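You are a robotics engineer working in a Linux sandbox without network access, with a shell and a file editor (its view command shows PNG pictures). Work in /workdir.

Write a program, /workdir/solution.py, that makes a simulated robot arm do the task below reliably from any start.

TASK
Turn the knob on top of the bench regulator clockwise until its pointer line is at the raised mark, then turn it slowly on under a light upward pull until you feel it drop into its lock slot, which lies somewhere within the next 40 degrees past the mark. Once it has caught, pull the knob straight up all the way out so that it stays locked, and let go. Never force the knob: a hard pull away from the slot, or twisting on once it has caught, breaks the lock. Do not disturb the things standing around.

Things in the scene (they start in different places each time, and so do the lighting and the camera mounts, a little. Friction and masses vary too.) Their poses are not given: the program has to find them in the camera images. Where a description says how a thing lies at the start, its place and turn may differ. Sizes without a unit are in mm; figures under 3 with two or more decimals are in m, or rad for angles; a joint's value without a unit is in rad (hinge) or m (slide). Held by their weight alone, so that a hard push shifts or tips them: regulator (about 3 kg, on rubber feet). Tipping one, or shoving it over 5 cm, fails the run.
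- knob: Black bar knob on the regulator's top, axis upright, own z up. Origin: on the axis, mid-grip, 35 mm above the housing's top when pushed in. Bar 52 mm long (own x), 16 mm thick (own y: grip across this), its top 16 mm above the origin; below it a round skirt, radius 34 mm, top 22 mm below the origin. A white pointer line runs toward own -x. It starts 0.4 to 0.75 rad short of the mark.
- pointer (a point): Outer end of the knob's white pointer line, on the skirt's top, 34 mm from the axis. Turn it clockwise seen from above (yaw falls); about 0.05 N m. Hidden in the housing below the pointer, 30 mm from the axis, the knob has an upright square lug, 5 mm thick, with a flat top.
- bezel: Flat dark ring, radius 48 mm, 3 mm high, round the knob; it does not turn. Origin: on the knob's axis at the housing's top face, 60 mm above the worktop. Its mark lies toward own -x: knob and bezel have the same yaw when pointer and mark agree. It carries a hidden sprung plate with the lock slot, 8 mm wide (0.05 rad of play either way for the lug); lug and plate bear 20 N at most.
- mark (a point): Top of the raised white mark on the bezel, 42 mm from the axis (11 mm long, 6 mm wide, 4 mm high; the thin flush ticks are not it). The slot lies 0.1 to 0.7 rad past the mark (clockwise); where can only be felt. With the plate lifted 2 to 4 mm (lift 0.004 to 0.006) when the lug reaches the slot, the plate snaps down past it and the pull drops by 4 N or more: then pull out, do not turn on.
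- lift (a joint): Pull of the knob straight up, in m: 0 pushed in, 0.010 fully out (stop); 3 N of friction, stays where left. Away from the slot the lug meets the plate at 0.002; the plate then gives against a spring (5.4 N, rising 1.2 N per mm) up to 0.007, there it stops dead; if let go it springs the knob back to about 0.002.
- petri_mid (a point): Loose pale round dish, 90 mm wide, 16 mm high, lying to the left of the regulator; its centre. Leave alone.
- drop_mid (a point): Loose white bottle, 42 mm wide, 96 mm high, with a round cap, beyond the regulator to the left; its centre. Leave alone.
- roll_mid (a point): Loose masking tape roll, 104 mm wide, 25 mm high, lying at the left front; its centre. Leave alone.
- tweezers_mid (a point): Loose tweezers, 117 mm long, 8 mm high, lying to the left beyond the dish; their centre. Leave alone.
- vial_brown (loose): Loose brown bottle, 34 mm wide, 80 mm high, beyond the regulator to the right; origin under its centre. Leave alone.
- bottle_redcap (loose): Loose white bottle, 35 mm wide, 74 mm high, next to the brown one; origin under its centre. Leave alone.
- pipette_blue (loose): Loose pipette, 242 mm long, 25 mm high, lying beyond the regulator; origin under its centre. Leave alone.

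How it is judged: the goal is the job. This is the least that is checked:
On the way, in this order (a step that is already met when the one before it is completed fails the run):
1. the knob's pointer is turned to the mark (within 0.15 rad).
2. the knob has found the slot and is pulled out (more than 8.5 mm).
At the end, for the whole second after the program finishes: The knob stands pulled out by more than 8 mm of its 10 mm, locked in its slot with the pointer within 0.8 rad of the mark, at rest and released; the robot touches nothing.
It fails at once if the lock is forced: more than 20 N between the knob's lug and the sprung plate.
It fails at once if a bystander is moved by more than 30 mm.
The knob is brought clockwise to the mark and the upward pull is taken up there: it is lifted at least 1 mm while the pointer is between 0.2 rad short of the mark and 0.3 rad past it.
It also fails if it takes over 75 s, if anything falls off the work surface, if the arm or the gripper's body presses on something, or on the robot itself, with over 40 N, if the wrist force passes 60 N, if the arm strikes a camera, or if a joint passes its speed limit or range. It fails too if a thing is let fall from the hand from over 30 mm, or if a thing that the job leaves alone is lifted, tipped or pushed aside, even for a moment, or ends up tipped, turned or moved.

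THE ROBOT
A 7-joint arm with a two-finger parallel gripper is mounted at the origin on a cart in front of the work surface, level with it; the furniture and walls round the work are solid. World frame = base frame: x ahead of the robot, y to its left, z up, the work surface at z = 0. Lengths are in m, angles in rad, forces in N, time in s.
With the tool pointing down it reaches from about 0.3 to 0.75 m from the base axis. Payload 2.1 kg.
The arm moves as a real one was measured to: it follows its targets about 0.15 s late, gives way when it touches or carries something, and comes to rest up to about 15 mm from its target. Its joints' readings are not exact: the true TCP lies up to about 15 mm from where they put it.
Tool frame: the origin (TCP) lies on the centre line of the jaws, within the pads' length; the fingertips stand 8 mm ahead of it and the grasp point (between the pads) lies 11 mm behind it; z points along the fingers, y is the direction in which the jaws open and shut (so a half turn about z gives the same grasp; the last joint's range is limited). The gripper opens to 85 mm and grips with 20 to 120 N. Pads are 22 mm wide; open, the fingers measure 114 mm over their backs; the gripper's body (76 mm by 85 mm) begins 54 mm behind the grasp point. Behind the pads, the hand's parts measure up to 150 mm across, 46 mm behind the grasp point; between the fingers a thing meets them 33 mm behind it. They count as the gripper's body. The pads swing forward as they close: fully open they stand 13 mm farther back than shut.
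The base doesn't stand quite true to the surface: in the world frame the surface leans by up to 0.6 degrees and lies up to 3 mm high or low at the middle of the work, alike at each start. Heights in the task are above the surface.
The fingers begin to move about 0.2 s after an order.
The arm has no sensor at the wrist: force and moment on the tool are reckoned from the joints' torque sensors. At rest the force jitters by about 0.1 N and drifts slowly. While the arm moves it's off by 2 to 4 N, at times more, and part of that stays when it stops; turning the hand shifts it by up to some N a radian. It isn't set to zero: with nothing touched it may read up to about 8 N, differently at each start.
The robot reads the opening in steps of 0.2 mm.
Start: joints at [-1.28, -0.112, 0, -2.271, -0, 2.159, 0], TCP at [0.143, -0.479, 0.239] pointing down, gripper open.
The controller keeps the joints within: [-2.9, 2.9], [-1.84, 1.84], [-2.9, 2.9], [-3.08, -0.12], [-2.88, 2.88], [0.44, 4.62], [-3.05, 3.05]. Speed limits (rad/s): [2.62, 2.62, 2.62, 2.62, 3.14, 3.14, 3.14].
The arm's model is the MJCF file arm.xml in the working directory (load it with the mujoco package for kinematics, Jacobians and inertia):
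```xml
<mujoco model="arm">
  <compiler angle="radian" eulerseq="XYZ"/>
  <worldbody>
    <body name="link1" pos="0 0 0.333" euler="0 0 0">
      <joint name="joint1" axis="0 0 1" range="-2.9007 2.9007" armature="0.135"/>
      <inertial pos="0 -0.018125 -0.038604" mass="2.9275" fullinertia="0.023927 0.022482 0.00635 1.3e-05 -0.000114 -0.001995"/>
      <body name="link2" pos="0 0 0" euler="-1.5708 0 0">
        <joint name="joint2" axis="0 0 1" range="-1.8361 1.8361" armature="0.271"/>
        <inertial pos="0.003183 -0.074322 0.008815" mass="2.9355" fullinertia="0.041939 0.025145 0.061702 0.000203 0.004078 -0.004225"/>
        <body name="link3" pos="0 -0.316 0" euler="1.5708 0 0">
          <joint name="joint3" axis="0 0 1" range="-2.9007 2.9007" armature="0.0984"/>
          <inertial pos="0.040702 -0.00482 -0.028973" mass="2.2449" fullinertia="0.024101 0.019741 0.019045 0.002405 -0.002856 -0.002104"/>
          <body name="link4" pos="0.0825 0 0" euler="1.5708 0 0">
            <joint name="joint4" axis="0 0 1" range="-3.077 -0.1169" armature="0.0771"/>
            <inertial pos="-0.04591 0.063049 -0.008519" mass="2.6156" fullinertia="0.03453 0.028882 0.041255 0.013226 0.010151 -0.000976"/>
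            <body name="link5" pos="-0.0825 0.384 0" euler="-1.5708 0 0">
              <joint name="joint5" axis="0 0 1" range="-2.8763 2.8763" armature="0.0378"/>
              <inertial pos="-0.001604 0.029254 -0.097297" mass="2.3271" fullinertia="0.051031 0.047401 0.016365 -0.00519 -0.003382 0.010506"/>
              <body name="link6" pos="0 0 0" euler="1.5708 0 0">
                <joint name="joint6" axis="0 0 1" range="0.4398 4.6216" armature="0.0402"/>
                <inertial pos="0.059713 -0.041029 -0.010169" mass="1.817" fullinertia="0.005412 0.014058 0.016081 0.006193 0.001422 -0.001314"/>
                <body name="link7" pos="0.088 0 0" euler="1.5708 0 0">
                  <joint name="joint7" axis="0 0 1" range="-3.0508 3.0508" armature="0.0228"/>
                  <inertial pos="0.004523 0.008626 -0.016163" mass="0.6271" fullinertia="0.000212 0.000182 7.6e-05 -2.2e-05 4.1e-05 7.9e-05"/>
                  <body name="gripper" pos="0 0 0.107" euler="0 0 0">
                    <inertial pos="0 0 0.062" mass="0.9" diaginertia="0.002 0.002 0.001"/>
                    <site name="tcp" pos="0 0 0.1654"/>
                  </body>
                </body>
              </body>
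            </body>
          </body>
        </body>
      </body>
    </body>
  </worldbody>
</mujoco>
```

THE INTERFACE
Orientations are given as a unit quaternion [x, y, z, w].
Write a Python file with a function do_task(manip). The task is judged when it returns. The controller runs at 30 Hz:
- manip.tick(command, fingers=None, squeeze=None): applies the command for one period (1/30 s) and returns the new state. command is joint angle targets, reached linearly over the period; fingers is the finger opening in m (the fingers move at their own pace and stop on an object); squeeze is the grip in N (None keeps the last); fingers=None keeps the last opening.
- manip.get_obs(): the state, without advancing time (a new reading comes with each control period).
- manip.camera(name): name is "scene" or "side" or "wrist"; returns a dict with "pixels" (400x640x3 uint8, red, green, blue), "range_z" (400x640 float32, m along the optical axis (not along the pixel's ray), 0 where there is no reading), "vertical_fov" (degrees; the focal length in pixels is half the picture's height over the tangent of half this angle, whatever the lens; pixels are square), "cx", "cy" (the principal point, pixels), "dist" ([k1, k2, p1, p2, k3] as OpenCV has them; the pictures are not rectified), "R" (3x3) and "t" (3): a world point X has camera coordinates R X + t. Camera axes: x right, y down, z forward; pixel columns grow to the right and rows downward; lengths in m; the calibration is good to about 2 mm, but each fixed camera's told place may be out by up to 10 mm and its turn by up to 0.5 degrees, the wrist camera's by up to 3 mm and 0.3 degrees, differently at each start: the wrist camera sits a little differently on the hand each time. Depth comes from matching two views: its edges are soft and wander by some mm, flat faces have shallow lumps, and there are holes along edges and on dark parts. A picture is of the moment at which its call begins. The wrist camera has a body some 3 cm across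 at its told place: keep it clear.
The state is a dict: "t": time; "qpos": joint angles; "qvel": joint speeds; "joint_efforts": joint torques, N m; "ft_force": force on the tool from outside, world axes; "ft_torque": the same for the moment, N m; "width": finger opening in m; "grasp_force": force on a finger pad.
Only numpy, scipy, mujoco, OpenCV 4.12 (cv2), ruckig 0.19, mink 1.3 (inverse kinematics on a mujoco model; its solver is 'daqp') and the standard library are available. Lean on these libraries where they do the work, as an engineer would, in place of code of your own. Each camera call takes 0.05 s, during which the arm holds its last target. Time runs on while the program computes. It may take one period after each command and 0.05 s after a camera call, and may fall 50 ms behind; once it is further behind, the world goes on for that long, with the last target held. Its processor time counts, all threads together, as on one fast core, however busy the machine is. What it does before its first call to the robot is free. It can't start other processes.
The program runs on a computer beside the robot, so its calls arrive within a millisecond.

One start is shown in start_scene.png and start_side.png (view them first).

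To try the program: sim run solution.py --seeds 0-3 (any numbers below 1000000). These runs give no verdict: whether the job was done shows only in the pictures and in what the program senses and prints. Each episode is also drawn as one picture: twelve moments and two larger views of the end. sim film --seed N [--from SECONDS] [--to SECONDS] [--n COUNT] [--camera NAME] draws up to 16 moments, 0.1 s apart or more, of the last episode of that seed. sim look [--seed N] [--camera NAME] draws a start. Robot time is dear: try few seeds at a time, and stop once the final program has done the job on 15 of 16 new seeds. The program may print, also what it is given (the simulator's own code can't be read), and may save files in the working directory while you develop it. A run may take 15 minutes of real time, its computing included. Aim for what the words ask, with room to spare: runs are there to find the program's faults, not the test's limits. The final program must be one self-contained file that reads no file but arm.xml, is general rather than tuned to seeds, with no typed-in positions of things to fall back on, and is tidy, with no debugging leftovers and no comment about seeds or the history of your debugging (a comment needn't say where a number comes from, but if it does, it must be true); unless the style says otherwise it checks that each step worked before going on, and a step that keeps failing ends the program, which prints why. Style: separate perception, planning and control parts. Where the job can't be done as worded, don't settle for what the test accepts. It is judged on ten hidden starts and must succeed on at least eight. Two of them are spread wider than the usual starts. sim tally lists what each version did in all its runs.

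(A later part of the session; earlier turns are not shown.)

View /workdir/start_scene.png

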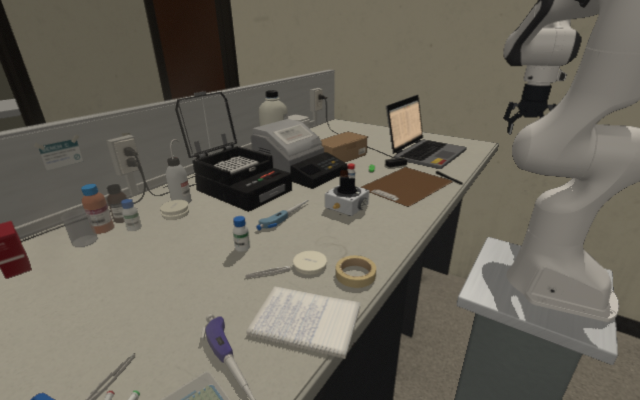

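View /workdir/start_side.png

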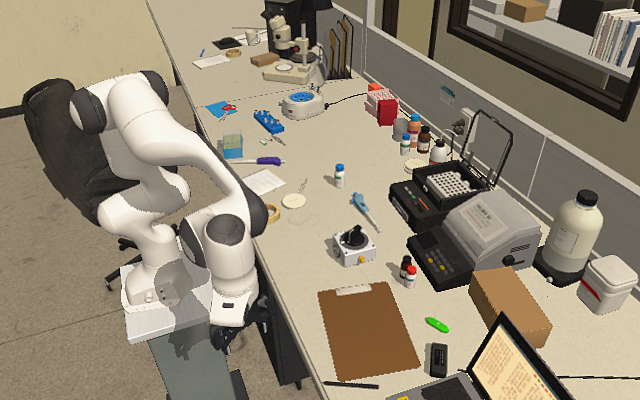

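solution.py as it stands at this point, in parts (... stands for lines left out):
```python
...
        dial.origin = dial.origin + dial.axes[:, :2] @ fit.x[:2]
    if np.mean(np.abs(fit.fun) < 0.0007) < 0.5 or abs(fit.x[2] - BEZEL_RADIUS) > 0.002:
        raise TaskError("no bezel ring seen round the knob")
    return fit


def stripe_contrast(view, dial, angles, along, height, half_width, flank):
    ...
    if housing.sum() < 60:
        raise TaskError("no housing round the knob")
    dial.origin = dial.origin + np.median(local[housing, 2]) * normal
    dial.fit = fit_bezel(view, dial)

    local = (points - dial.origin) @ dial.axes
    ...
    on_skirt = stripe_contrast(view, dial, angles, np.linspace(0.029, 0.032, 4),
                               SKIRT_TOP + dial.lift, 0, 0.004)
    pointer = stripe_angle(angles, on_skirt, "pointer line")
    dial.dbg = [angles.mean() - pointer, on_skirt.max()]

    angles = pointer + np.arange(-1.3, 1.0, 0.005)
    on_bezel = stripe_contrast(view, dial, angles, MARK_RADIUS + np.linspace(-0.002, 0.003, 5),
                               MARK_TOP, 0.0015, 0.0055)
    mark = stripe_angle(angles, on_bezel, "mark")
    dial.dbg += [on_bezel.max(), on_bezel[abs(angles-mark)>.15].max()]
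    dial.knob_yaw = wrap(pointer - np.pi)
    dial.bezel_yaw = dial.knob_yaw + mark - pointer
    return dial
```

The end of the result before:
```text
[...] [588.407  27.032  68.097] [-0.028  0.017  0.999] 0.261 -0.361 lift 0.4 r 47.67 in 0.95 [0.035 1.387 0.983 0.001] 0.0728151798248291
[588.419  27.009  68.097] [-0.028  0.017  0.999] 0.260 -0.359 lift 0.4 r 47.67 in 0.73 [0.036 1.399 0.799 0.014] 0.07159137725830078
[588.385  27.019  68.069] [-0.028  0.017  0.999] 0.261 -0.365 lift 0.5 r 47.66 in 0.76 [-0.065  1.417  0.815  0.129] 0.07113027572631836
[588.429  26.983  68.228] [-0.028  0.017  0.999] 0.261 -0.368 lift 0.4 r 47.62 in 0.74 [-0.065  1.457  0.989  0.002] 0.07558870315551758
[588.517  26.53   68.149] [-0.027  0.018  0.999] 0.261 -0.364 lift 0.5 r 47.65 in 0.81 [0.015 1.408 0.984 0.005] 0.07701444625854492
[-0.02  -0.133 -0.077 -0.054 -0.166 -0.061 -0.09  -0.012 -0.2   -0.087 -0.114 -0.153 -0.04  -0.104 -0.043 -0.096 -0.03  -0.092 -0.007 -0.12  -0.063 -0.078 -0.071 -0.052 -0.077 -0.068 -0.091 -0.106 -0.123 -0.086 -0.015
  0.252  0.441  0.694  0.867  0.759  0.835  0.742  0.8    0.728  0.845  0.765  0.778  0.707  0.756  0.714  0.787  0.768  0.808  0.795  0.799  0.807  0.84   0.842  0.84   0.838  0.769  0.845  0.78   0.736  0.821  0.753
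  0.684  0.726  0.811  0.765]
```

```bash
cd /workdir; python - <<'E'
s=open('solution.py').read()
s=s.replace("    dial.dbg = [angles.mean() - pointer, on_skirt.max()]\n","").replace("    dial.dbg += [on_bezel.max(), on_bezel[abs(angles-mark)>.15].max()]\n","").replace("dial.fit = fit_bezel","fit_bezel").replace("    return fit\n","")
s+='''

# ------------------------------------------------------------------ planning

class Kinematics:
    """Forward and inverse kinematics of the TCP. A pose is (position, rotation matrix)."""

    def __init__(self):
        model = mujoco.MjModel.from_xml_path("arm.xml")
        self.configuration = mink.Configuration(model)
        self.reach = mink.FrameTask("tcp", "site", position_cost=1.0, orientation_cost=0.5)
        self.elbow_up = mink.PostureTask(model, cost=[0, 0, 0.05, 0, 0, 0, 0])
        self.elbow_up.set_target(np.zeros(model.nq))
        self.limits = [mink.ConfigurationLimit(model, min_distance_from_limits=0.05)]

    def forward(self, joints):
        self.configuration.update(joints)
        pose = self.configuration.get_transform_frame_to_world("tcp", "site")
        return pose.translation().copy(), pose.rotation().as_matrix()

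    def inverse(self, pose, joints, iterations=3):
        self.configuration.update(joints)
        self.reach.set_target(
            mink.SE3.from_rotation_and_translation(mink.SO3.from_matrix(pose[1]), pose[0]))
        for _ in range(iterations):
            step = mink.solve_ik(self.configuration, [self.reach, self.elbow_up], 1.0, "daqp",
                                 damping=1e-5, limits=self.limits)
            self.configuration.integrate_inplace(step, 0.3 / max(0.3, np.abs(step).max()))
        return self.configuration.q


def shifted(pose, offset):
    """The pose moved by a 6-vector: a translation and a rotation vector, both in world axes."""
    return pose[0] + offset[:3], Rotation.from_rotvec(offset[3:]).as_matrix() @ pose[1]


def offset_between(start, end):
    return np.r_[end[0] - start[0], Rotation.from_matrix(end[1] @ start[1].T).as_rotvec()]


def pose_over(dial, height, yaw):
    """The tool pointing down the knob's axis, jaws across a bar that lies at this yaw."""
    turn = Rotation.from_euler("xz", [np.pi, yaw]).as_matrix()
    return dial.origin + height * dial.axes[:, 2], dial.axes @ turn


def profile(start, end, speed, ramp_time):
    """Jerk-limited straight path from start to end, one sample a control period."""
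    size = len(start)
    speed = np.broadcast_to(speed, size)
    request = InputParameter(size)
    request.current_position, request.target_position = list(start), list(end)
    request.max_velocity = list(speed)
    request.max_acceleration = list(speed / ramp_time)
    request.max_jerk = list(4 * speed / ramp_time ** 2)
    request.synchronization = Synchronization.Phase
    path = Trajectory(size)
    Ruckig(size).calculate(request, path)
    times = np.linspace(0, path.duration, int(path.duration / DT) + 2)[1:]
    return [np.array(path.at_time(t)[0]) for t in times]


# ------------------------------------------------------------------- control

class Arm:
    """Moves the arm in free space, trimming its targets for joint friction and sag."""

    LAG_TICKS = 5
    TRIM_GAIN = 3.0
    TRIM_LIMIT = np.repeat([0.02, 0.08], 3)
    TOLERANCE = np.repeat([0.001, 0.008], 3)

    def __init__(self, manip):
        self.manip = manip
        self.kinematics = Kinematics()
        self.state = manip.get_obs()
        self.command = np.array(self.state["qpos"])
        self.pose = self.target = self.kinematics.forward(self.command)
        self.trim = np.zeros(6)
        self.wrenches = deque(maxlen=15)

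    def send(self, joints, **gripper):
        self.command = joints
        self.state = self.manip.tick(joints, **gripper)
        self.pose = self.kinematics.forward(self.state["qpos"])
        self.wrenches.append(np.r_[self.state["ft_force"], self.state["ft_torque"]])

    def aim(self, pose):
        """Spend one control period heading for this pose."""
        self.target = pose
        self.send(self.kinematics.inverse(shifted(pose, self.trim), self.command))

    def wait(self, seconds, **gripper):
        for _ in range(round(seconds / DT)):
            self.send(self.command, **gripper)

    def wrench(self, ticks):
        """Mean force and moment reading over the last few control periods."""
        return np.mean(list(self.wrenches)[-ticks:], 0)

    def look(self, camera):
        return View(self.manip.camera(camera))

    def swing_to(self, pose):
        """A long move, straight in joint space."""
        joints = self.kinematics.inverse(pose, self.command, iterations=40)
        if np.linalg.norm(offset_between(self.kinematics.forward(joints), pose)) > 0.005:
            raise TaskError("the regulator is out of reach")
        for sample in profile(self.command, joints, 1.0, 0.5):
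            self.send(sample)
        self.target, self.trim = pose, np.zeros(6)
        self.wait(0.6)

    def glide_to(self, pose, speed, settle=2.0, force_limit=15.0):
        """A straight move that then settles on the pose. Returns the offset still to go."""
        start, free_force = self.target, self.wrench(10)[:3]
        offsets = profile(np.zeros(6), offset_between(start, pose), np.repeat([speed, 0.8], 3), 0.4)
        path = [shifted(start, offset) for offset in offsets]
        recent = deque([start], maxlen=self.LAG_TICKS + 1)
        for tick, waypoint in enumerate(path + [pose] * round(settle / DT)):
            recent.append(waypoint)
            error = offset_between(self.pose, recent[0])
            if tick > len(path) + self.LAG_TICKS and np.all(np.abs(error) < self.TOLERANCE):
                break
            self.trim = np.clip(self.trim + self.TRIM_GAIN * DT * error,
                                -self.TRIM_LIMIT, self.TRIM_LIMIT)
            self.aim(waypoint)
            if np.linalg.norm(self.wrench(3)[:3] - free_force) > force_limit:
                raise TaskError("the hand has run into something")
        return offset_between(self.pose, pose)


class KnobHold:
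    """Works the gripped knob by moving the arm's target along and about the knob's axis.

    The arm is a soft spring, so the target runs well ahead of the hand; lift and turn are
    therefore read from the measured joints, and the target is steered by rates.
    """

    def __init__(self, arm, dial, free_wrench):
        self.arm, self.dial, self.free_wrench = arm, dial, free_wrench
        self.axis = dial.axes[:, 2]
        self.pushed_in = arm.pose[0] - dial.lift * self.axis

    @property
    def lift(self):
        return (self.arm.pose[0] - self.pushed_in) @ self.axis

    @property
    def past_mark(self):
        """Clockwise angle from the mark to the pointer."""
        x_axis = self.arm.pose[1][:, 0] @ self.dial.axes
        return wrap(self.dial.bezel_yaw - np.arctan2(x_axis[1], x_axis[0]))

    def pull(self, ticks=3):
        return (self.free_wrench - self.arm.wrench(ticks))[:3] @ self.axis

    def twist(self, ticks=3):
        """Clockwise moment put on the knob."""
        return (self.arm.wrench(ticks) - self.free_wrench)[3:] @ self.axis

    def drive(self, rise=0.0, turn=0.0):
        """For one control period, move the target up (m/s) and clockwise (rad/s)."""
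        self.arm.aim(shifted(self.arm.target, DT * np.r_[rise * self.axis, -turn * self.axis]))

    def stop_turning(self):
        """Take the target's lead out of the wrist at once, so that no twist is left on the knob."""
        commanded = shifted(self.arm.target, self.arm.trim)
        lead = offset_between(commanded, self.arm.pose)[3:] @ self.axis
        self.drive(turn=-lead / DT)


# ---------------------------------------------------------------------- task

def ticks(seconds):
    return range(round(seconds / DT))


def survey(arm):
    """Find the regulator and read its dial from above."""
    problem = "the fixed cameras show nothing like it"
    for place in find_regulators([arm.look("scene"), arm.look("side")]):
        rough = Dial(np.r_[place, HOUSING_HEIGHT], np.eye(3))
        for yaw in (0.0, 0.6):
            try:
                arm.swing_to(pose_over(rough, SURVEY_HEIGHT, yaw))
                return read_dial(arm.look("wrist"), place)
            except TaskError as error:
                problem = error
    raise TaskError(f"the regulator was not found: {problem}")


def grip_knob(arm, dial):
    """Take a closer look, come down the axis and close on the bar."""
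    arm.glide_to(pose_over(dial, HOVER_HEIGHT, dial.knob_yaw), speed=0.1)
    arm.wait(0.3)
    dial = read_dial(arm.look("wrist"), dial.origin[:2])
    arm.wait(0.2, fingers=APPROACH_WIDTH, squeeze=SQUEEZE)
    miss = arm.glide_to(pose_over(dial, GRIP_HEIGHT + dial.lift, dial.knob_yaw), speed=0.05)
    if np.linalg.norm(miss[:3]) > 0.004:
        raise TaskError("the hand did not settle on the knob")
    arm.wait(0.6)
    free_wrench = arm.wrench(12)
    arm.wait(1.0, fingers=0.0)
    if abs(arm.state["width"] - BAR_THICKNESS) > 0.004:
        raise TaskError(f"the fingers closed to {arm.state['width'] * 1000:.1f} mm, not on the bar")
    return KnobHold(arm, dial, free_wrench)


def turn_to_mark(hold):
    """Turn clockwise, slowing down so as to stop just short of the mark's centre."""
    speed = 0.0
    for _ in ticks(8):
        to_go = -0.02 - hold.past_mark
        if to_go <= 0:
            hold.arm.wait(0.4)
            return
        if hold.twist() > TWIST_LIMIT:
            break
        speed = min(speed + DT, TURN_SPEED, 0.03 + 1.5 * to_go)
        hold.drive(turn=speed)
    hold.stop_turning()
    raise TaskError("the knob does not turn to the mark")


def take_up_pull(hold):
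    """Raise the knob against the sprung plate to the lift at which the slot can be felt."""
    for _ in ticks(8):
        to_go = SEARCH_LIFT - hold.lift
        if to_go < 0.0002:
            hold.arm.wait(0.5)
            return
        if hold.pull() > PULL_LIMIT:
            break
        hold.drive(rise=min(0.01, 0.001 + 4 * to_go))
    raise TaskError(f"the knob rose only {hold.lift * 1000:.1f} mm under {hold.pull():.0f} N")


def feel_for_slot(hold):
    """Turn slowly under the pull, and stop as soon as the plate lets go of the lug."""
    lifts, pulls = deque([hold.lift], maxlen=10), deque([hold.pull(10)], maxlen=20)
    for _ in ticks(20):
        lifts.append(hold.lift)
        pulls.append(hold.pull(2))
        if hold.lift - min(lifts) > 0.001 or np.median(pulls) - pulls[-1] > 4.0:
            hold.stop_turning()
            return
        if hold.twist() > TWIST_LIMIT or hold.past_mark > LAST_SLOT + 0.06:
            break
        rise = np.clip(2 * (SEARCH_LIFT - hold.lift), -0.002, 0.002 * (hold.pull() < PULL_LIMIT))
        hold.drive(rise=rise, turn=SEARCH_SPEED)
    hold.stop_turning()
    raise TaskError(f"no slot felt up to {hold.past_mark:.2f} rad past the mark")


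def pull_out(hold):
    """Pull with a bounded force until the knob stands on its stop. True if it came out."""
    hold.arm.wait(0.4)
    for _ in ticks(4):
        if hold.pull(5) > 11.0:
            break
        hold.drive(rise=0.005)
    hold.arm.wait(0.4)
    return hold.lift > LOCKED_LIFT


def let_go(arm, hold):
    """Ease the pull, open the fingers and rise clear."""
    for _ in ticks(3):
        if hold.pull(5) < 3.0:
            break
        hold.drive(rise=-0.008)
    arm.wait(1.0, fingers=APPROACH_WIDTH)
    yaw = hold.dial.bezel_yaw - hold.past_mark
    arm.glide_to(pose_over(hold.dial, HOVER_HEIGHT + 0.01, yaw), speed=0.06, settle=0.3)
    arm.wait(0.8, fingers=OPEN_WIDTH)


def do_task(manip):
    arm = Arm(manip)
    try:
        dial = survey(arm)
        hold = grip_knob(arm, dial)
        print(dial, hold.dial); arm.look("wrist")
        turn_to_mark(hold)
        arm.look("wrist")
        take_up_pull(hold)
        arm.look("wrist")
        feel_for_slot(hold)
        print(pull_out(hold), hold.lift, hold.past_mark)
        arm.look("wrist")
        let_go(arm, hold)
        print(read_dial(arm.look("wrist"), hold.dial.origin[:2]))
    except TaskError as error:
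        print(f"Stopped: {error}")
'''
open('solution.py','w').write(s)
E
cat > dev/rec.py <<'E'

import pickle, sys
_do=do_task
class Rec:
    def __init__(s,m): s.m=m; s.log=[]; s.pics=[]
    def get_obs(s): return s.m.get_obs()
    def camera(s,n):
        c=s.m.camera(n); s.pics.append((n,c,s.m.get_obs())); return c
    def tick(s,q,**k):
        o=s.m.tick(q,**k); f=sys._getframe(1); tag=[]; h=None
        while f: 
            tag.append(f.f_code.co_name); h=h or f.f_locals.get('hold'); f=f.f_back
        tag=[t for t in tag if t in globals() and t!='do_task']
        s.log.append(dict(o,cmd=np.array(q),tag=tag[0] if tag else '',h=(h.lift,h.past_mark,h.pull(1),h.twist(1)) if h else None)); return o
def do_task(m):
    r=Rec(m)
    try: _do(r)
    finally:
        name='%05d'%(int(abs(r.pics[0][1]['t'][0])*1e7)%100000); print('log',name)
        pickle.dump((r.log,r.pics),open('/workdir/dev/r_%s.pkl'%name,'wb'))
E
cat > dev/show.py <<'E'
import sys;sys.path.insert(0,'.')
from solution import *
import pickle
np.set_printoptions(precision=1,suppress=True,linewidth=220)
log,pics=pickle.load(open('dev/r_%s.pkl'%sys.argv[1],'rb')); k=Kinematics()
t0,t1,st=float(sys.argv[2]),float(sys.argv[3]),int(sys.argv[4])
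for o in [o for o in log if t0<=o['t']<=t1][::st]:
    a=k.forward(o['qpos']); b=k.forward(o['cmd'])
    print('%.2f'%o['t'],o['tag'][:8],'L%.2f A%.3f P%.1f T%.2f'%(o['h'][0]*1e3,*o['h'][1:]) if o['h'] else '',a[0]*1e3,a[1][:2,2]*1e3,offset_between(a,b)*1e3,o['ft_force'],'w%.1f g%.0f'%(o['width']*1e3,o['grasp_force']))
ims=[c['pixels'][...,::-1] for n,c,o in pics if n=='wrist']
ims+=[ims[0]*0]*(len(ims)%2)
cv2.imwrite('dev/w.png',np.vstack([np.hstack(ims[i:i+2]) for i in range(0,len(ims),2)]))
E
cat solution.py dev/rec.py > dev/run.py; sim run dev/run.py --seeds 0 | tee dev/out; python dev/show.py $(grep -oP 'log \K\d+' dev/out) 3 75 7
```

View /workdir/dev/w.png

```text
seed 0: ran (34.45 s, 0.27 s of it while the program computed)
  peaks (forces smoothed over 0.04 s; joint_speed as a share of its limit): {'wrist_N': 13.06, 'joint_speed': 0.39}
  printed:
    Dial(origin=array([0.58953281, 0.02614074, 0.06855224]), axes=array([[ 9.99604089e-01,  2.45772827e-04, -2.81354702e-02],
           [ 2.45772827e-04,  9.99847430e-01,  1.74658838e-02],
           [ 2.81354702e-02, -1.74658838e-02,  9.99451519e-01]]), knob_yaw=np.float64(0.25961329108489206), bezel_yaw=np.float64(-0.36784197454343026), lift=np.float64(0.00035596960702276303)) Dial(origin=array([0.58847298, 0.02776556, 0.06789252]), axes=array([[ 9.99567210e-01,  2.38060744e-04, -2.94165854e-02],
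           [ 2.38060744e-04,  9.99869052e-01,  1.61809156e-02],
           [ 2.94165854e-02, -1.61809156e-02,  9.99436262e-01]]), knob_yaw=np.float64(0.26046626551100616), bezel_yaw=np.float64(-0.354715901957372), lift=np.float64(0.00030767167039130044))
    True 0.010745732842987991 0.5853143001825476
    Dial(origin=array([0.58819377, 0.02591834, 0.06802897]), axes=array([[ 9.99689685e-01,  2.07502282e-04, -2.49096685e-02],
           [ 2.07502282e-04,  9.99861247e-01,  1.66566401e-02],
           [ 2.49096685e-02, -1.66566401e-02,  9.99550932e-01]]), knob_yaw=np.float64(-0.9492285422630982), bezel_yaw=np.float64(-0.3634661678453983), lift=np.float64(0.010303840905892758))
    log 47748
seed 0 drawn, picture: /workdir/pics/film_7_0.png
1 run
3.01 grip_kno  [563.5  27.9 237.3] [23.3  2. ] [-1.1 -0.6  3.1 -2.9 30.1 20.5] [-7.1 -1.4 -6.9] w85.4 g0
3.24 grip_kno  [563.   27.9 237.3] [14.4  1.6] [ 2.2 -0.8 -4.9 -6.6 31.7 53. ] [-6.4 -2.1 -5.3] w85.4 g0
3.48 grip_kno  [563.3  28.4 224.7] [-6.8  1. ] [ 10.3  -1.6 -14.4 -13.4   6.2  87. ] [-9.1 -0.7 -3.5] w85.4 g0
3.71 grip_kno  [569.8  28.5 199.8] [-16.9  -4.5] [ 16.6  -2.1 -13.8 -18.2 -31.6  95.7] [-7.6 -2.3 -5.1] w85.4 g0
3.94 grip_kno  [583.2  28.1 176. ] [  7.8 -13.1] [ 11.   -2.   -4.4 -17.  -31.4  69.9] [-9.4 -2.3 -5.8] w85.4 g0
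4.17 grip_kno  [590.1  28.  166.9] [ 24.7 -18. ] [  3.9  -2.    3.7 -12.6 -23.4  29.5] [-7.9 -2.3 -5.8] w85.4 g0
4.41 grip_kno  [591.1  28.  167.2] [ 28.6 -19. ] [  0.   -2.1   4.5 -10.2 -20.4  13.5] [-7.6 -3.  -6.5] w85.4 g0
4.64 grip_kno  [591.1  28.  167.3] [ 28.7 -19. ] [ -3.1  -2.1   5.3  -8.8 -20.2   2.6] [-7.7 -3.3 -6.2] w85.4 g0
4.88 grip_kno  [589.8  27.8 168. ] [ 28.8 -19.1] [ -4.7  -2.    5.2  -7.3 -19.7  -8.2] [-7.9 -3.4 -6.5] w85.4 g0
5.11 grip_kno  [586.9  27.3 168.8] [ 27.7 -19.5] [ -2.9  -1.2   4.5  -5.4 -20.8 -18.3] [-8.6 -3.6 -6.2] w85.4 g0
5.34 grip_kno  [585.7  27.1 169. ] [ 27.2 -19.6] [ -1.4  -0.5   4.   -3.7 -22.  -26. ] [-8.7 -3.8 -5.9] w85.4 g0
5.58 grip_kno  [585.6  27.1 168.9] [ 27.  -19.6] [ -0.6   0.    3.7  -2.3 -22.8 -24.4] [-8.3 -4.  -5.8] w85.4 g0
5.81 grip_kno  [585.6  27.1 168.9] [ 27.  -19.6] [  0.2   0.6   3.4  -1.  -23.5 -21.1] [-8.3 -3.8 -6. ] w85.4 g0
6.04 grip_kno  [585.9  27.2 169. ] [ 28.  -19.5] [  0.4   0.8   3.1  -0.2 -23.  -20.2] [-8.2 -3.9 -6. ] w85.4 g0
6.33 grip_kno  [585.9  27.3 169.1] [ 28.2 -19.5] [  0.3   0.7   3.1  -0.2 -22.7 -20.3] [-8.  -3.7 -6.3] w85.4 g0
6.56 grip_kno  [586.   27.3 169.1] [ 28.3 -19.5] [  0.5   0.8   2.9   0.1 -22.6 -20.2] [-8.1 -3.7 -6.5] w77.7 g0
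6.79 grip_kno  [585.9  27.4 168.9] [ 28.5 -19.4] [  1.1   1.1  -1.3   1.6 -22.3 -19.7] [-8.3 -3.4 -6.2] w45.4 g0
7.03 grip_kno  [584.3  27.5 164.5] [ 29.6 -19.1] [  3.7   1.4  -8.6   2.8 -20.9 -19.6] [-8.7 -4.  -6.5] w45.0 g0
7.26 grip_kno  [584.6  27.8 150.9] [ 29.5 -18.1] [  5.5   1.4  -8.7   3.1 -20.2 -20. ] [-7.3 -2.7 -6.5] w45.0 g0
7.49 grip_kno  [586.8  28.2 136.4] [ 29.  -17.1] [  4.4   1.1  -5.6   2.8 -20.5 -20.7] [-7.  -3.3 -5.5] w45.0 g0
7.72 grip_kno  [588.1  28.5 126.2] [ 28.7 -16.4] [  3.1   0.7  -6.2   2.3 -20.9 -21.5] [-6.9 -2.1 -6.7] w45.0 g0
7.96 grip_kno  [587.7  28.7 115.3] [ 28.4 -15.7] [  3.    0.2  -7.    1.5 -21.8 -22.4] [-8.4 -3.7 -5.3] w45.0 g0
8.19 grip_kno  [587.4  28.6 103.7] [ 28.9 -14.9] [  3.4  -0.   -3.2   0.1 -21.9 -22.2] [-7.6 -3.5 -5.2] w45.0 g0
8.43 grip_kno  [588.1  28.6  98.2] [ 30.  -14.6] [  2.6  -0.2   1.6  -1.3 -20.8 -21.3] [-9.3 -4.  -4.1] w45.0 g0
8.66 grip_kno  [588.3  28.6  98.1] [ 30.7 -14.5] [  2.   -0.4   2.4  -2.5 -19.3 -20.5] [-9.1 -3.9 -4. ] w45.0 g0
8.89 grip_kno  [588.3  28.6  98.1] [ 30.7 -14.5] [  1.5  -0.7   3.1  -3.7 -18.4 -20. ] [-9.  -3.7 -4. ] w45.0 g0
9.12 grip_kno  [588.3  28.6  98.1] [ 30.7 -14.5] [  1.   -0.9   3.8  -4.9 -17.5 -19.3] [-9.1 -3.9 -4. ] w45.0 g0
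9.36 grip_kno  [588.3  28.6  98.1] [ 30.7 -14.5] [  0.5  -1.1   4.6  -6.1 -16.5 -18.7] [-9.  -3.9 -3.9] w45.0 g0
9.59 grip_kno  [588.3  28.6  98.1] [ 30.7 -14.5] [ -0.   -1.3   5.3  -7.3 -15.6 -18.1] [-9.1 -4.  -4. ] w45.0 g0
9.82 grip_kno  [588.3  28.6  98.2] [ 30.8 -14.5] [ -0.5  -1.5   6.   -8.4 -14.6 -17.5] [-9.  -4.2 -4. ] w45.0 g0
10.06 grip_kno  [588.5  28.6  98.7] [ 31.6 -14.5] [ -0.8  -1.6   5.6  -8.6 -13.6 -17.4] [-9.3 -4.3 -3.6] w45.0 g0
10.29 grip_kno  [588.5  28.6  98.8] [ 31.8 -14.5] [ -0.8  -1.6   5.5  -8.7 -13.5 -17.4] [-9.  -4.3 -3.7] w45.0 g0
10.53 grip_kno  [588.5  28.6  98.8] [ 31.8 -14.5] [ -0.8  -1.6   5.5  -8.7 -13.4 -17.4] [-9.1 -4.1 -3.6] w45.0 g0
10.76 grip_kno  [588.5  28.6  98.8] [ 31.8 -14.5] [ -0.8  -1.6   5.5  -8.7 -13.5 -17.4] [-9.1 -4.2 -3.5] w31.7 g0
10.99 grip_kno  [588.4  29.   99. ] [ 32.1 -14.5] [ -0.7  -1.9   5.2  -8.6 -13.2 -17.8] [-8.7 -3.4 -5. ] w15.0 g60
11.22 grip_kno  [588.4  29.   99. ] [ 32.1 -14.5] [ -0.7  -1.9   5.2  -8.6 -13.2 -17.7] [-8.8 -3.6 -5.2] w15.0 g60
11.46 grip_kno  [588.4  29.   99. ] [ 32.1 -14.5] [ -0.7  -1.9   5.2  -8.6 -13.2 -17.7] [-8.9 -3.6 -5.3] w15.0 g60
11.74 turn_to_ L0.31 A-0.613 P1.8 T0.01 [588.4  29.   99. ] [ 32.1 -14.5] [ -0.7  -2.    5.2  -7.6 -13.7 -45.2] [-8.5 -3.9 -5.4] w15.0 g60
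11.97 turn_to_ L0.32 A-0.578 P2.6 T-0.08 [588.4  28.9  99. ] [ 32.1 -14.5] [ -0.7  -1.8   5.2  -6.4 -14.3 -72.8] [-6.8 -3.4 -6.5] w15.0 g60
12.21 turn_to_ L0.31 A-0.513 P3.9 T-0.03 [588.4  28.6  99. ] [ 32.1 -14.7] [ -0.7  -1.6   5.2  -6.2 -14.3 -76.2] [-6.9 -2.4 -6.9] w15.0 g60
12.44 turn_to_ L0.31 A-0.443 P2.8 T0.03 [588.4  28.4  99. ] [ 32.1 -14.8] [ -0.8  -1.4   5.2  -6.1 -14.3 -76.5] [-7.4 -1.  -6.4] w15.0 g60
12.68 turn_to_ L0.30 A-0.373 P2.4 T-0.08 [588.4  28.2  99. ] [ 32.1 -14.9] [ -0.8  -1.2   5.2  -5.9 -14.3 -76.4] [-6.4 -1.2 -6.4] w15.0 g60
12.91 turn_to_ L0.29 A-0.303 P1.8 T-0.12 [588.5  28.   99. ] [ 32.1 -15. ] [ -0.8  -0.9   5.2  -5.8 -14.3 -76.3] [-6.3 -1.7 -5.1] w15.0 g60
13.14 turn_to_ L0.30 A-0.233 P1.2 T-0.13 [588.5  27.7  99. ] [ 32.1 -15.2] [ -0.8  -0.7   5.2  -5.7 -14.3 -76.2] [-6.3 -1.7 -4.8] w15.0 g60
13.38 turn_to_ L0.29 A-0.163 P0.9 T-0.03 [588.5  27.5  99. ] [ 32.1 -15.3] [ -0.8  -0.5   5.2  -5.7 -14.3 -71.8] [-8.7 -1.2 -4.5] w15.0 g60
13.61 turn_to_ L0.29 A-0.100 P0.7 T-0.06 [588.5  27.3  99. ] [ 32.1 -15.4] [ -0.8  -0.3   5.2  -6.3 -13.9 -55.5] [-8.5 -0.5 -4. ] w15.0 g60
13.84 turn_to_ L0.31 A-0.057 P0.7 T-0.15 [588.5  27.2  99. ] [ 32.1 -15.4] [ -0.8  -0.2   5.2  -6.8 -13.6 -41.1] [-8.  -0.7 -4.3] w15.0 g60
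14.07 turn_to_ L0.31 A-0.031 P0.1 T-0.07 [588.5  27.1  99. ] [ 32.1 -15.5] [ -0.8  -0.1   5.2  -7.1 -13.4 -31.7] [-9.2  0.7 -3.9] w15.0 g60
14.31 turn_to_ L0.31 A-0.017 P-0.1 T-0.06 [588.5  27.1  99. ] [ 32.1 -15.5] [ -0.8  -0.1   5.2  -7.3 -13.3 -24.4] [-9.5  0.7 -3.5] w15.0 g60
14.54 turn_to_ L0.30 A-0.011 P-0.2 T-0.09 [588.5  27.1  99. ] [ 32.1 -15.5] [ -0.8  -0.1   5.2  -7.5 -13.2 -20.1] [-9.3  0.1 -3.5] w15.0 g60
14.82 take_up_ L0.31 A-0.011 P0.3 T-0.09 [588.5  27.1  99.1] [ 32.1 -15.5] [ -0.9  -0.    6.5  -7.5 -13.2 -19.6] [-9.1  0.  -4.2] w15.0 g60
15.06 take_up_ L0.39 A-0.011 P2.3 T-0.10 [588.5  27.1  99.1] [ 32.2 -15.5] [ -0.9   0.    8.8  -7.5 -13.1 -19.6] [-8.9  0.1 -6.2] w15.0 g60
15.29 take_up_ L0.46 A-0.011 P4.2 T-0.09 [588.6  27.1  99.2] [ 32.4 -15.5] [ -1.1   0.   11.   -7.5 -12.9 -19.6] [-8.7  0.  -8.1] w15.0 g60
15.53 take_up_ L0.59 A-0.011 P5.6 T-0.08 [588.6  27.1  99.4] [ 32.8 -15.5] [ -1.2   0.1  13.2  -7.5 -12.6 -19.6] [-9.4 -0.4 -9.5] w15.0 g60
15.76 take_up_ L1.97 A-0.010 P6.2 T-0.16 [588.6  27.1 101. ] [ 34.9 -15.4] [ -1.3   0.1  13.9  -7.6 -10.4 -19.6] [ -7.6   0.7 -10. ] w15.0 g60
15.99 take_up_ L2.80 A-0.010 P9.4 T-0.13 [588.5  27.1 101.6] [ 35.5 -15.4] [ -1.2   0.2  15.7  -7.6  -9.8 -19.6] [ -6.8   1.1 -13.3] w15.0 g59
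16.23 take_up_ L2.95 A-0.010 P11.2 T-0.14 [588.6  27.1 101.7] [ 35.8 -15.4] [ -1.3   0.2  17.7  -7.6  -9.6 -19.6] [ -7.1   1.2 -14.9] w15.0 g59
16.46 take_up_ L3.10 A-0.010 P12.4 T-0.12 [588.6  27.1 101.9] [ 36.  -15.4] [ -1.4   0.2  19.6  -7.6  -9.3 -19.6] [ -7.6   1.1 -16. ] w15.0 g59
16.69 take_up_ L3.85 A-0.010 P13.6 T-0.12 [588.6  27.1 102.7] [ 36.2 -15.4] [ -1.5   0.3  20.4  -7.6  -9.1 -19.6] [ -8.    1.6 -17.5] w15.0 g59
16.93 take_up_ L4.57 A-0.010 P14.6 T-0.14 [588.6  27.1 103.3] [ 36.4 -15.5] [ -1.5   0.3  20.7  -7.5  -8.9 -19.6] [ -7.1   1.2 -18.4] w15.0 g59
17.16 take_up_ L4.84 A-0.010 P14.6 T-0.15 [588.6  27.1 103.6] [ 36.4 -15.5] [ -1.5   0.3  20.9  -7.5  -8.9 -19.7] [ -7.2   1.1 -18.3] w15.0 g59
17.39 take_up_ L4.98 A-0.010 P15.0 T-0.15 [588.6  27.1 103.7] [ 36.4 -15.5] [ -1.5   0.3  20.8  -7.5  -8.9 -19.7] [ -7.1   0.9 -18.5] w15.0 g59
17.62 take_up_ L4.97 A-0.011 P15.1 T-0.14 [588.6  27.1 103.7] [ 36.5 -15.5] [ -1.5   0.3  20.8  -7.5  -8.9 -19.7] [ -7.2   0.9 -18.7] w15.0 g59
17.91 feel_for L4.96 A-0.008 P15.4 T-0.11 [588.6  27.1 103.7] [ 36.4 -15.5] [ -1.5   0.3  20.8  -7.   -9.2 -32. ] [ -6.9   0.7 -19. ] w15.0 g59
18.14 feel_for L4.99 A0.005 P14.2 T-0.12 [588.6  27.1 103.7] [ 36.4 -15.5] [ -1.5   0.3  20.8  -6.9  -9.2 -35.1] [ -5.9   0.4 -17.8] w15.0 g59
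18.38 feel_for L5.01 A0.020 P15.1 T-0.14 [588.6  27.  103.8] [ 36.4 -15.5] [ -1.5   0.3  20.8  -6.8  -9.3 -35.6] [ -6.5  -1.  -18.2] w15.0 g59
18.61 feel_for L5.01 A0.037 P13.3 T-0.16 [588.5  27.  103.8] [ 36.3 -15.5] [ -1.5   0.4  20.7  -6.8  -9.3 -35.6] [ -6.2  -1.2 -17.5] w15.0 g59
18.84 feel_for L5.01 A0.053 P14.5 T-0.12 [588.5  26.9 103.8] [ 36.2 -15.6] [ -1.4   0.4  20.7  -6.8  -9.4 -35.5] [ -6.8  -0.5 -18.1] w15.0 g59
19.07 feel_for L5.02 A0.069 P14.6 T-0.18 [588.5  26.9 103.7] [ 36.1 -15.6] [ -1.4   0.5  20.7  -6.8  -9.6 -35.5] [ -5.2  -1.7 -18.2] w15.0 g59
19.31 feel_for L5.02 A0.086 P14.7 T-0.17 [588.5  26.9 103.8] [ 36.  -15.6] [ -1.4   0.5  20.7  -6.7  -9.6 -35.5] [ -6.1  -0.2 -18.5] w15.0 g59
19.54 feel_for L5.02 A0.102 P15.1 T-0.15 [588.5  26.8 103.8] [ 35.9 -15.7] [ -1.4   0.5  20.7  -6.7  -9.7 -35.5] [ -5.3   0.1 -18. ] w15.0 g59
19.77 feel_for L5.02 A0.118 P13.4 T-0.13 [588.4  26.8 103.8] [ 35.8 -15.7] [ -1.3   0.6  20.7  -6.7  -9.8 -35.5] [ -5.4   0.9 -17.1] w15.0 g59
20.01 feel_for L5.02 A0.135 P13.1 T-0.11 [588.4  26.7 103.8] [ 35.7 -15.7] [ -1.3   0.6  20.7  -6.6  -9.9 -35.4] [ -5.7   1.  -17. ] w15.0 g59
20.24 feel_for L5.03 A0.151 P13.6 T-0.11 [588.4  26.7 103.8] [ 35.7 -15.8] [ -1.3   0.7  20.7  -6.6 -10.  -35.4] [ -5.7   1.  -17.2] w15.0 g59
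20.48 feel_for L5.02 A0.167 P14.0 T-0.17 [588.4  26.6 103.8] [ 35.5 -15.8] [ -1.3   0.7  20.6  -6.6 -10.1 -35.4] [ -4.3   0.2 -17.7] w15.0 g59
20.71 feel_for L5.03 A0.184 P14.5 T-0.18 [588.3  26.6 103.8] [ 35.4 -15.8] [ -1.2   0.8  20.6  -6.5 -10.2 -35.4] [ -4.    0.7 -18.2] w15.0 g59
20.94 feel_for L5.03 A0.200 P14.4 T-0.15 [588.3  26.5 103.8] [ 35.3 -15.9] [ -1.2   0.8  20.6  -6.5 -10.3 -35.3] [ -5.2   0.5 -18. ] w15.0 g59
21.18 feel_for L5.01 A0.216 P13.8 T-0.14 [588.3  26.5 103.8] [ 35.2 -15.9] [ -1.2   0.9  20.6  -6.5 -10.4 -35.3] [ -5.6   0.7 -17. ] w15.0 g59
21.41 feel_for L5.02 A0.233 P12.3 T-0.10 [588.2  26.4 103.8] [ 35.1 -15.9] [ -1.1   0.9  20.6  -6.4 -10.5 -35.3] [ -5.3   1.5 -16.3] w15.0 g59
21.64 feel_for L5.01 A0.249 P14.4 T-0.12 [588.2  26.4 103.8] [ 35. -16.] [ -1.1   0.9  20.6  -6.4 -10.6 -35.3] [ -5.1   1.8 -18.3] w15.0 g59
21.88 feel_for L5.02 A0.266 P14.2 T-0.10 [588.2  26.3 103.7] [ 34.8 -16. ] [ -1.1   1.   20.6  -6.4 -10.8 -35.2] [ -4.9   1.5 -17.4] w15.0 g59
22.11 feel_for L5.01 A0.282 P13.5 T-0.09 [588.1  26.3 103.8] [ 34.7 -16. ] [ -1.    1.   20.6  -6.4 -10.9 -35.2] [ -5.2   1.7 -17.5] w15.0 g59
22.34 feel_for L5.01 A0.298 P13.9 T-0.09 [588.1  26.3 103.8] [ 34.6 -16. ] [ -1.    1.1  20.6  -6.3 -11.  -35.2] [ -5.    1.7 -17.7] w15.0 g59
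22.57 feel_for L5.02 A0.315 P14.1 T-0.12 [588.1  26.2 103.8] [ 34.5 -16.1] [ -1.    1.1  20.6  -6.3 -11.1 -35.2] [ -4.5   1.5 -17.3] w15.0 g59
22.81 feel_for L5.01 A0.331 P14.7 T-0.15 [588.1  26.2 103.8] [ 34.4 -16.1] [ -1.    1.1  20.6  -6.3 -11.3 -35.2] [ -4.    2.  -17.9] w15.0 g59
23.04 feel_for L5.02 A0.347 P13.2 T-0.14 [588.   26.2 103.8] [ 34.3 -16.1] [ -0.9   1.2  20.6  -6.3 -11.4 -35.2] [ -4.3   0.3 -17.2] w15.0 g59
23.27 feel_for L5.02 A0.364 P13.5 T-0.14 [588.   26.1 103.8] [ 34.1 -16.2] [ -0.9   1.2  20.6  -6.2 -11.5 -35.1] [ -5.1   1.  -17.6] w15.0 g59
23.51 feel_for L5.03 A0.380 P13.8 T-0.13 [587.9  26.1 103.8] [ 34.  -16.2] [ -0.8   1.3  20.6  -6.2 -11.7 -35.1] [ -4.8   1.3 -16.9] w15.0 g59
23.74 feel_for L5.01 A0.396 P13.6 T-0.18 [587.9  26.  103.8] [ 33.9 -16.2] [ -0.8   1.3  20.5  -6.2 -11.8 -35.1] [ -4.6  -0.1 -17.6] w15.0 g59
23.98 feel_for L5.01 A0.413 P14.3 T-0.14 [587.9  26.  103.8] [ 33.7 -16.2] [ -0.8   1.3  20.5  -6.2 -11.9 -35. ] [ -5.    0.4 -18.5] w15.0 g59
24.21 feel_for L5.03 A0.429 P15.0 T-0.21 [587.8  26.  103.7] [ 33.6 -16.3] [ -0.7   1.4  20.5  -6.1 -12.1 -35. ] [ -3.3  -0.  -18.3] w15.0 g59
24.44 feel_for L5.02 A0.445 P13.9 T-0.26 [587.8  25.9 103.8] [ 33.5 -16.3] [ -0.7   1.4  20.5  -6.1 -12.2 -35. ] [ -3.5  -1.1 -16.8] w15.0 g59
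24.68 feel_for L5.01 A0.462 P13.4 T-0.16 [587.8  25.9 103.8] [ 33.3 -16.3] [ -0.7   1.4  20.5  -6.1 -12.3 -35. ] [ -4.5   1.  -16.8] w15.0 g59
24.91 feel_for L5.02 A0.478 P13.6 T-0.14 [587.7  25.8 103.8] [ 33.2 -16.4] [ -0.6   1.5  20.5  -6.1 -12.5 -34.9] [ -5.3   1.2 -16.7] w15.0 g59
25.14 feel_for L5.02 A0.494 P14.3 T-0.17 [587.7  25.8 103.7] [ 33.  -16.4] [ -0.6   1.5  20.5  -6.  -12.6 -34.8] [ -4.1   0.9 -17.6] w15.0 g59
25.38 feel_for L5.02 A0.511 P14.4 T-0.12 [587.6  25.8 103.8] [ 32.9 -16.4] [ -0.5   1.6  20.5  -6.  -12.8 -34.8] [ -3.7   0.9 -17.8] w15.0 g59
25.61 feel_for L5.01 A0.527 P13.8 T-0.20 [587.6  25.8 103.7] [ 32.7 -16.4] [ -0.5   1.6  20.5  -6.  -12.9 -34.7] [ -3.3   0.8 -16.9] w15.0 g59
25.84 feel_for L5.02 A0.544 P12.1 T-0.16 [587.6  25.7 103.7] [ 32.5 -16.5] [ -0.5   1.6  20.5  -6.  -13.1 -34.7] [ -3.6   1.  -16. ] w15.0 g59
26.07 feel_for L5.03 A0.560 P11.0 T-0.20 [587.5  25.7 103.8] [ 32.5 -16.5] [ -0.4   1.6  20.5  -6.  -13.2 -34.3] [ -3.1   1.  -14.8] w15.0 g59
26.31 feel_for L5.61 A0.577 P7.9 T-0.34 [587.6  25.6 105.3] [ 33.1 -16.6] [ -0.5   1.7  18.9  -7.3 -11.8   3.6] [ -5.2   0.3 -11.5] w15.0 g60
26.54 pull_out L10.74 A0.585 P13.3 T-0.42 [586.9  25.7 109.5] [ 32.8 -17.2] [  0.2   1.7  14.7  -6.9 -11.9   8. ] [  1.3   0.1 -16.3] w15.0 g61
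26.77 pull_out L10.74 A0.585 P13.5 T-0.43 [586.9  25.7 109.5] [ 32.8 -17.2] [  0.2   1.6  14.8  -6.9 -12.    8. ] [  1.2  -0.1 -16.8] w15.0 g61
27.01 pull_out L10.75 A0.585 P13.5 T-0.43 [586.9  25.7 109.5] [ 32.8 -17.2] [  0.2   1.6  14.7  -6.9 -12.    8. ] [  1.2  -0.2 -16.8] w15.0 g61
27.29 let_go L10.73 A0.585 P13.6 T-0.43 [586.9  25.7 109.5] [ 32.8 -17.2] [  0.2   1.6  13.7  -6.9 -12.    8. ] [  1.2  -0.2 -16.9] w15.0 g61
27.52 let_go L10.75 A0.585 P13.5 T-0.43 [586.9  25.7 109.5] [ 32.8 -17.2] [  0.3   1.6  11.8  -6.9 -12.    8. ] [  1.2  -0.1 -16.8] w15.0 g61
27.76 let_go L10.72 A0.585 P12.8 T-0.43 [586.9  25.7 109.4] [ 32.8 -17.2] [  0.3   1.6  10.   -6.9 -12.    8. ] [  1.1  -0.2 -15.9] w15.0 g61
27.99 let_go L10.66 A0.585 P11.1 T-0.43 [586.9  25.7 109.4] [ 32.6 -17.2] [  0.4   1.5   8.2  -6.9 -12.1   8. ] [  0.7  -0.2 -14.2] w15.0 g61
28.23 let_go L10.59 A0.585 P9.4 T-0.43 [586.9  25.7 109.3] [ 32.6 -17.2] [  0.5   1.5   6.4  -6.9 -12.2   8. ] [  0.5  -0.2 -12.5] w15.0 g61
28.46 let_go L10.54 A0.585 P7.7 T-0.43 [586.8  25.7 109.2] [ 32.5 -17.3] [  0.6   1.5   4.6  -6.8 -12.3   7.9] [  0.4  -0.  -10.9] w15.0 g62
28.69 let_go L10.47 A0.585 P6.1 T-0.43 [586.8  25.7 109.2] [ 32.3 -17.3] [  0.7   1.5   2.8  -6.8 -12.5   7.9] [ 0.4 -0.1 -9.3] w15.0 g62
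28.93 let_go L10.41 A0.585 P4.4 T-0.42 [586.8  25.7 109.1] [ 32.3 -17.3] [  0.7   1.4   1.   -6.8 -12.5   7.9] [-0.1 -0.  -7.4] w15.0 g62
29.16 let_go L10.34 A0.585 P2.5 T-0.42 [586.8  25.7 109.1] [ 32.3 -17.3] [  0.8   1.4  -0.8  -6.8 -12.5   7.8] [-0.5 -0.2 -5.6] w15.0 g63
29.39 let_go L10.31 A0.585 P1.8 T-0.42 [586.6  25.7 108.7] [ 31.7 -17.4] [  1.    1.4  -0.5  -6.7 -13.1   7.7] [-2.8  1.5 -6.4] w18.5 g0
29.62 let_go L8.71 A0.581 P2.7 T-0.30 [585.7  27.8 107.3] [ 29.2 -17.4] [  1.9  -0.7   0.9  -6.5 -15.7   4.1] [-2.2  2.7 -6.5] w45.0 g0
29.86 let_go L8.69 A0.581 P2.9 T-0.31 [585.7  27.8 107.4] [ 29.2 -17.4] [  1.8  -0.7   0.9  -6.6 -15.7   4. ] [-1.9  2.8 -6.3] w45.0 g0
30.09 let_go L8.69 A0.581 P2.7 T-0.32 [585.7  27.8 107.3] [ 29.2 -17.4] [  1.9  -0.7   0.9  -6.6 -15.7   4.1] [-2.   2.8 -6.2] w45.0 g0
30.32 let_go L8.69 A0.581 P2.6 T-0.30 [585.7  27.8 107.3] [ 29.1 -17.4] [  2.7  -0.5  -0.2  -6.3 -15.7  14.9] [-1.9  2.9 -6.1] w45.0 g0
30.56 let_go L8.27 A0.581 P2.5 T-0.34 [585.6  27.9 106.9] [ 28.5 -17.4] [  3.9  -0.1   6.1  -5.7 -16.6  27.3] [-1.3  2.6 -6.1] w45.0 g0
30.79 let_go L10.72 A0.573 P1.3 T-0.29 [589.1  28.6 110.9] [ 37.  -16.9] [ 0.6 -0.3 17.8 -5.3 -7.7 25.1] [-1.   3.4 -5.3] w45.0 g0
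31.02 let_go L26.80 A0.566 P2.5 T-0.34 [594.6  28.9 128.5] [ 59.4 -16.2] [-9.2 -0.6 18.2 -5.8 28.1 17. ] [-0.2  2.3 -6. ] w45.0 g0
31.26 let_go L45.94 A0.566 P3.8 T-0.35 [588.8  28.6 147.1] [ 45.2 -18.5] [-8.1  0.  13.9 -2.6 31.4 10.4] [ 0.4  3.2 -7.3] w45.0 g0
31.49 let_go L60.14 A0.566 P2.1 T-0.29 [584.9  28.3 160.4] [ 31.6 -20.4] [-5.   1.1 13.   1.9 24.   1.6] [-1.5  2.9 -5.7] w45.0 g0
31.73 let_go L71.48 A0.567 P2.9 T-0.30 [585.   28.1 171.7] [ 27.6 -21.4] [-4.8  2.2 10.7  6.5 19.8 -8.2] [-1.3  3.2 -5.5] w45.0 g0
31.96 let_go L79.23 A0.567 P2.1 T-0.33 [585.   28.1 178.3] [ 27.6 -21.8] [ -4.7   3.2   5.6  11.   18.3 -18.2] [-0.1  3.  -5.6] w45.0 g0
32.19 let_go L79.94 A0.567 P2.0 T-0.33 [584.8  28.3 178.6] [ 27.4 -20.9] [ -4.3   4.    4.8  14.3  16.6 -27.5] [-0.3  3.1 -5.4] w45.0 g0
32.42 let_go L79.94 A0.570 P1.7 T-0.30 [584.8  28.9 178.6] [ 27.2 -17.8] [ -4.2   3.5   4.7  11.6  16.2 -25.9] [-0.4  3.8 -5.3] w45.0 g0
32.66 let_go L79.95 A0.571 P2.1 T-0.32 [584.8  29.  178.6] [ 27.2 -17.5] [ -4.2   3.4   4.7  11.3  16.2 -25.2] [-0.6  3.1 -5.4] w76.8 g0
32.89 let_go L79.93 A0.571 P1.7 T-0.31 [584.8  29.  178.6] [ 27.2 -17.4] [ -4.2   3.4   4.7  11.2  16.2 -25.2] [-1.2  3.3 -4.8] w85.1 g0
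```

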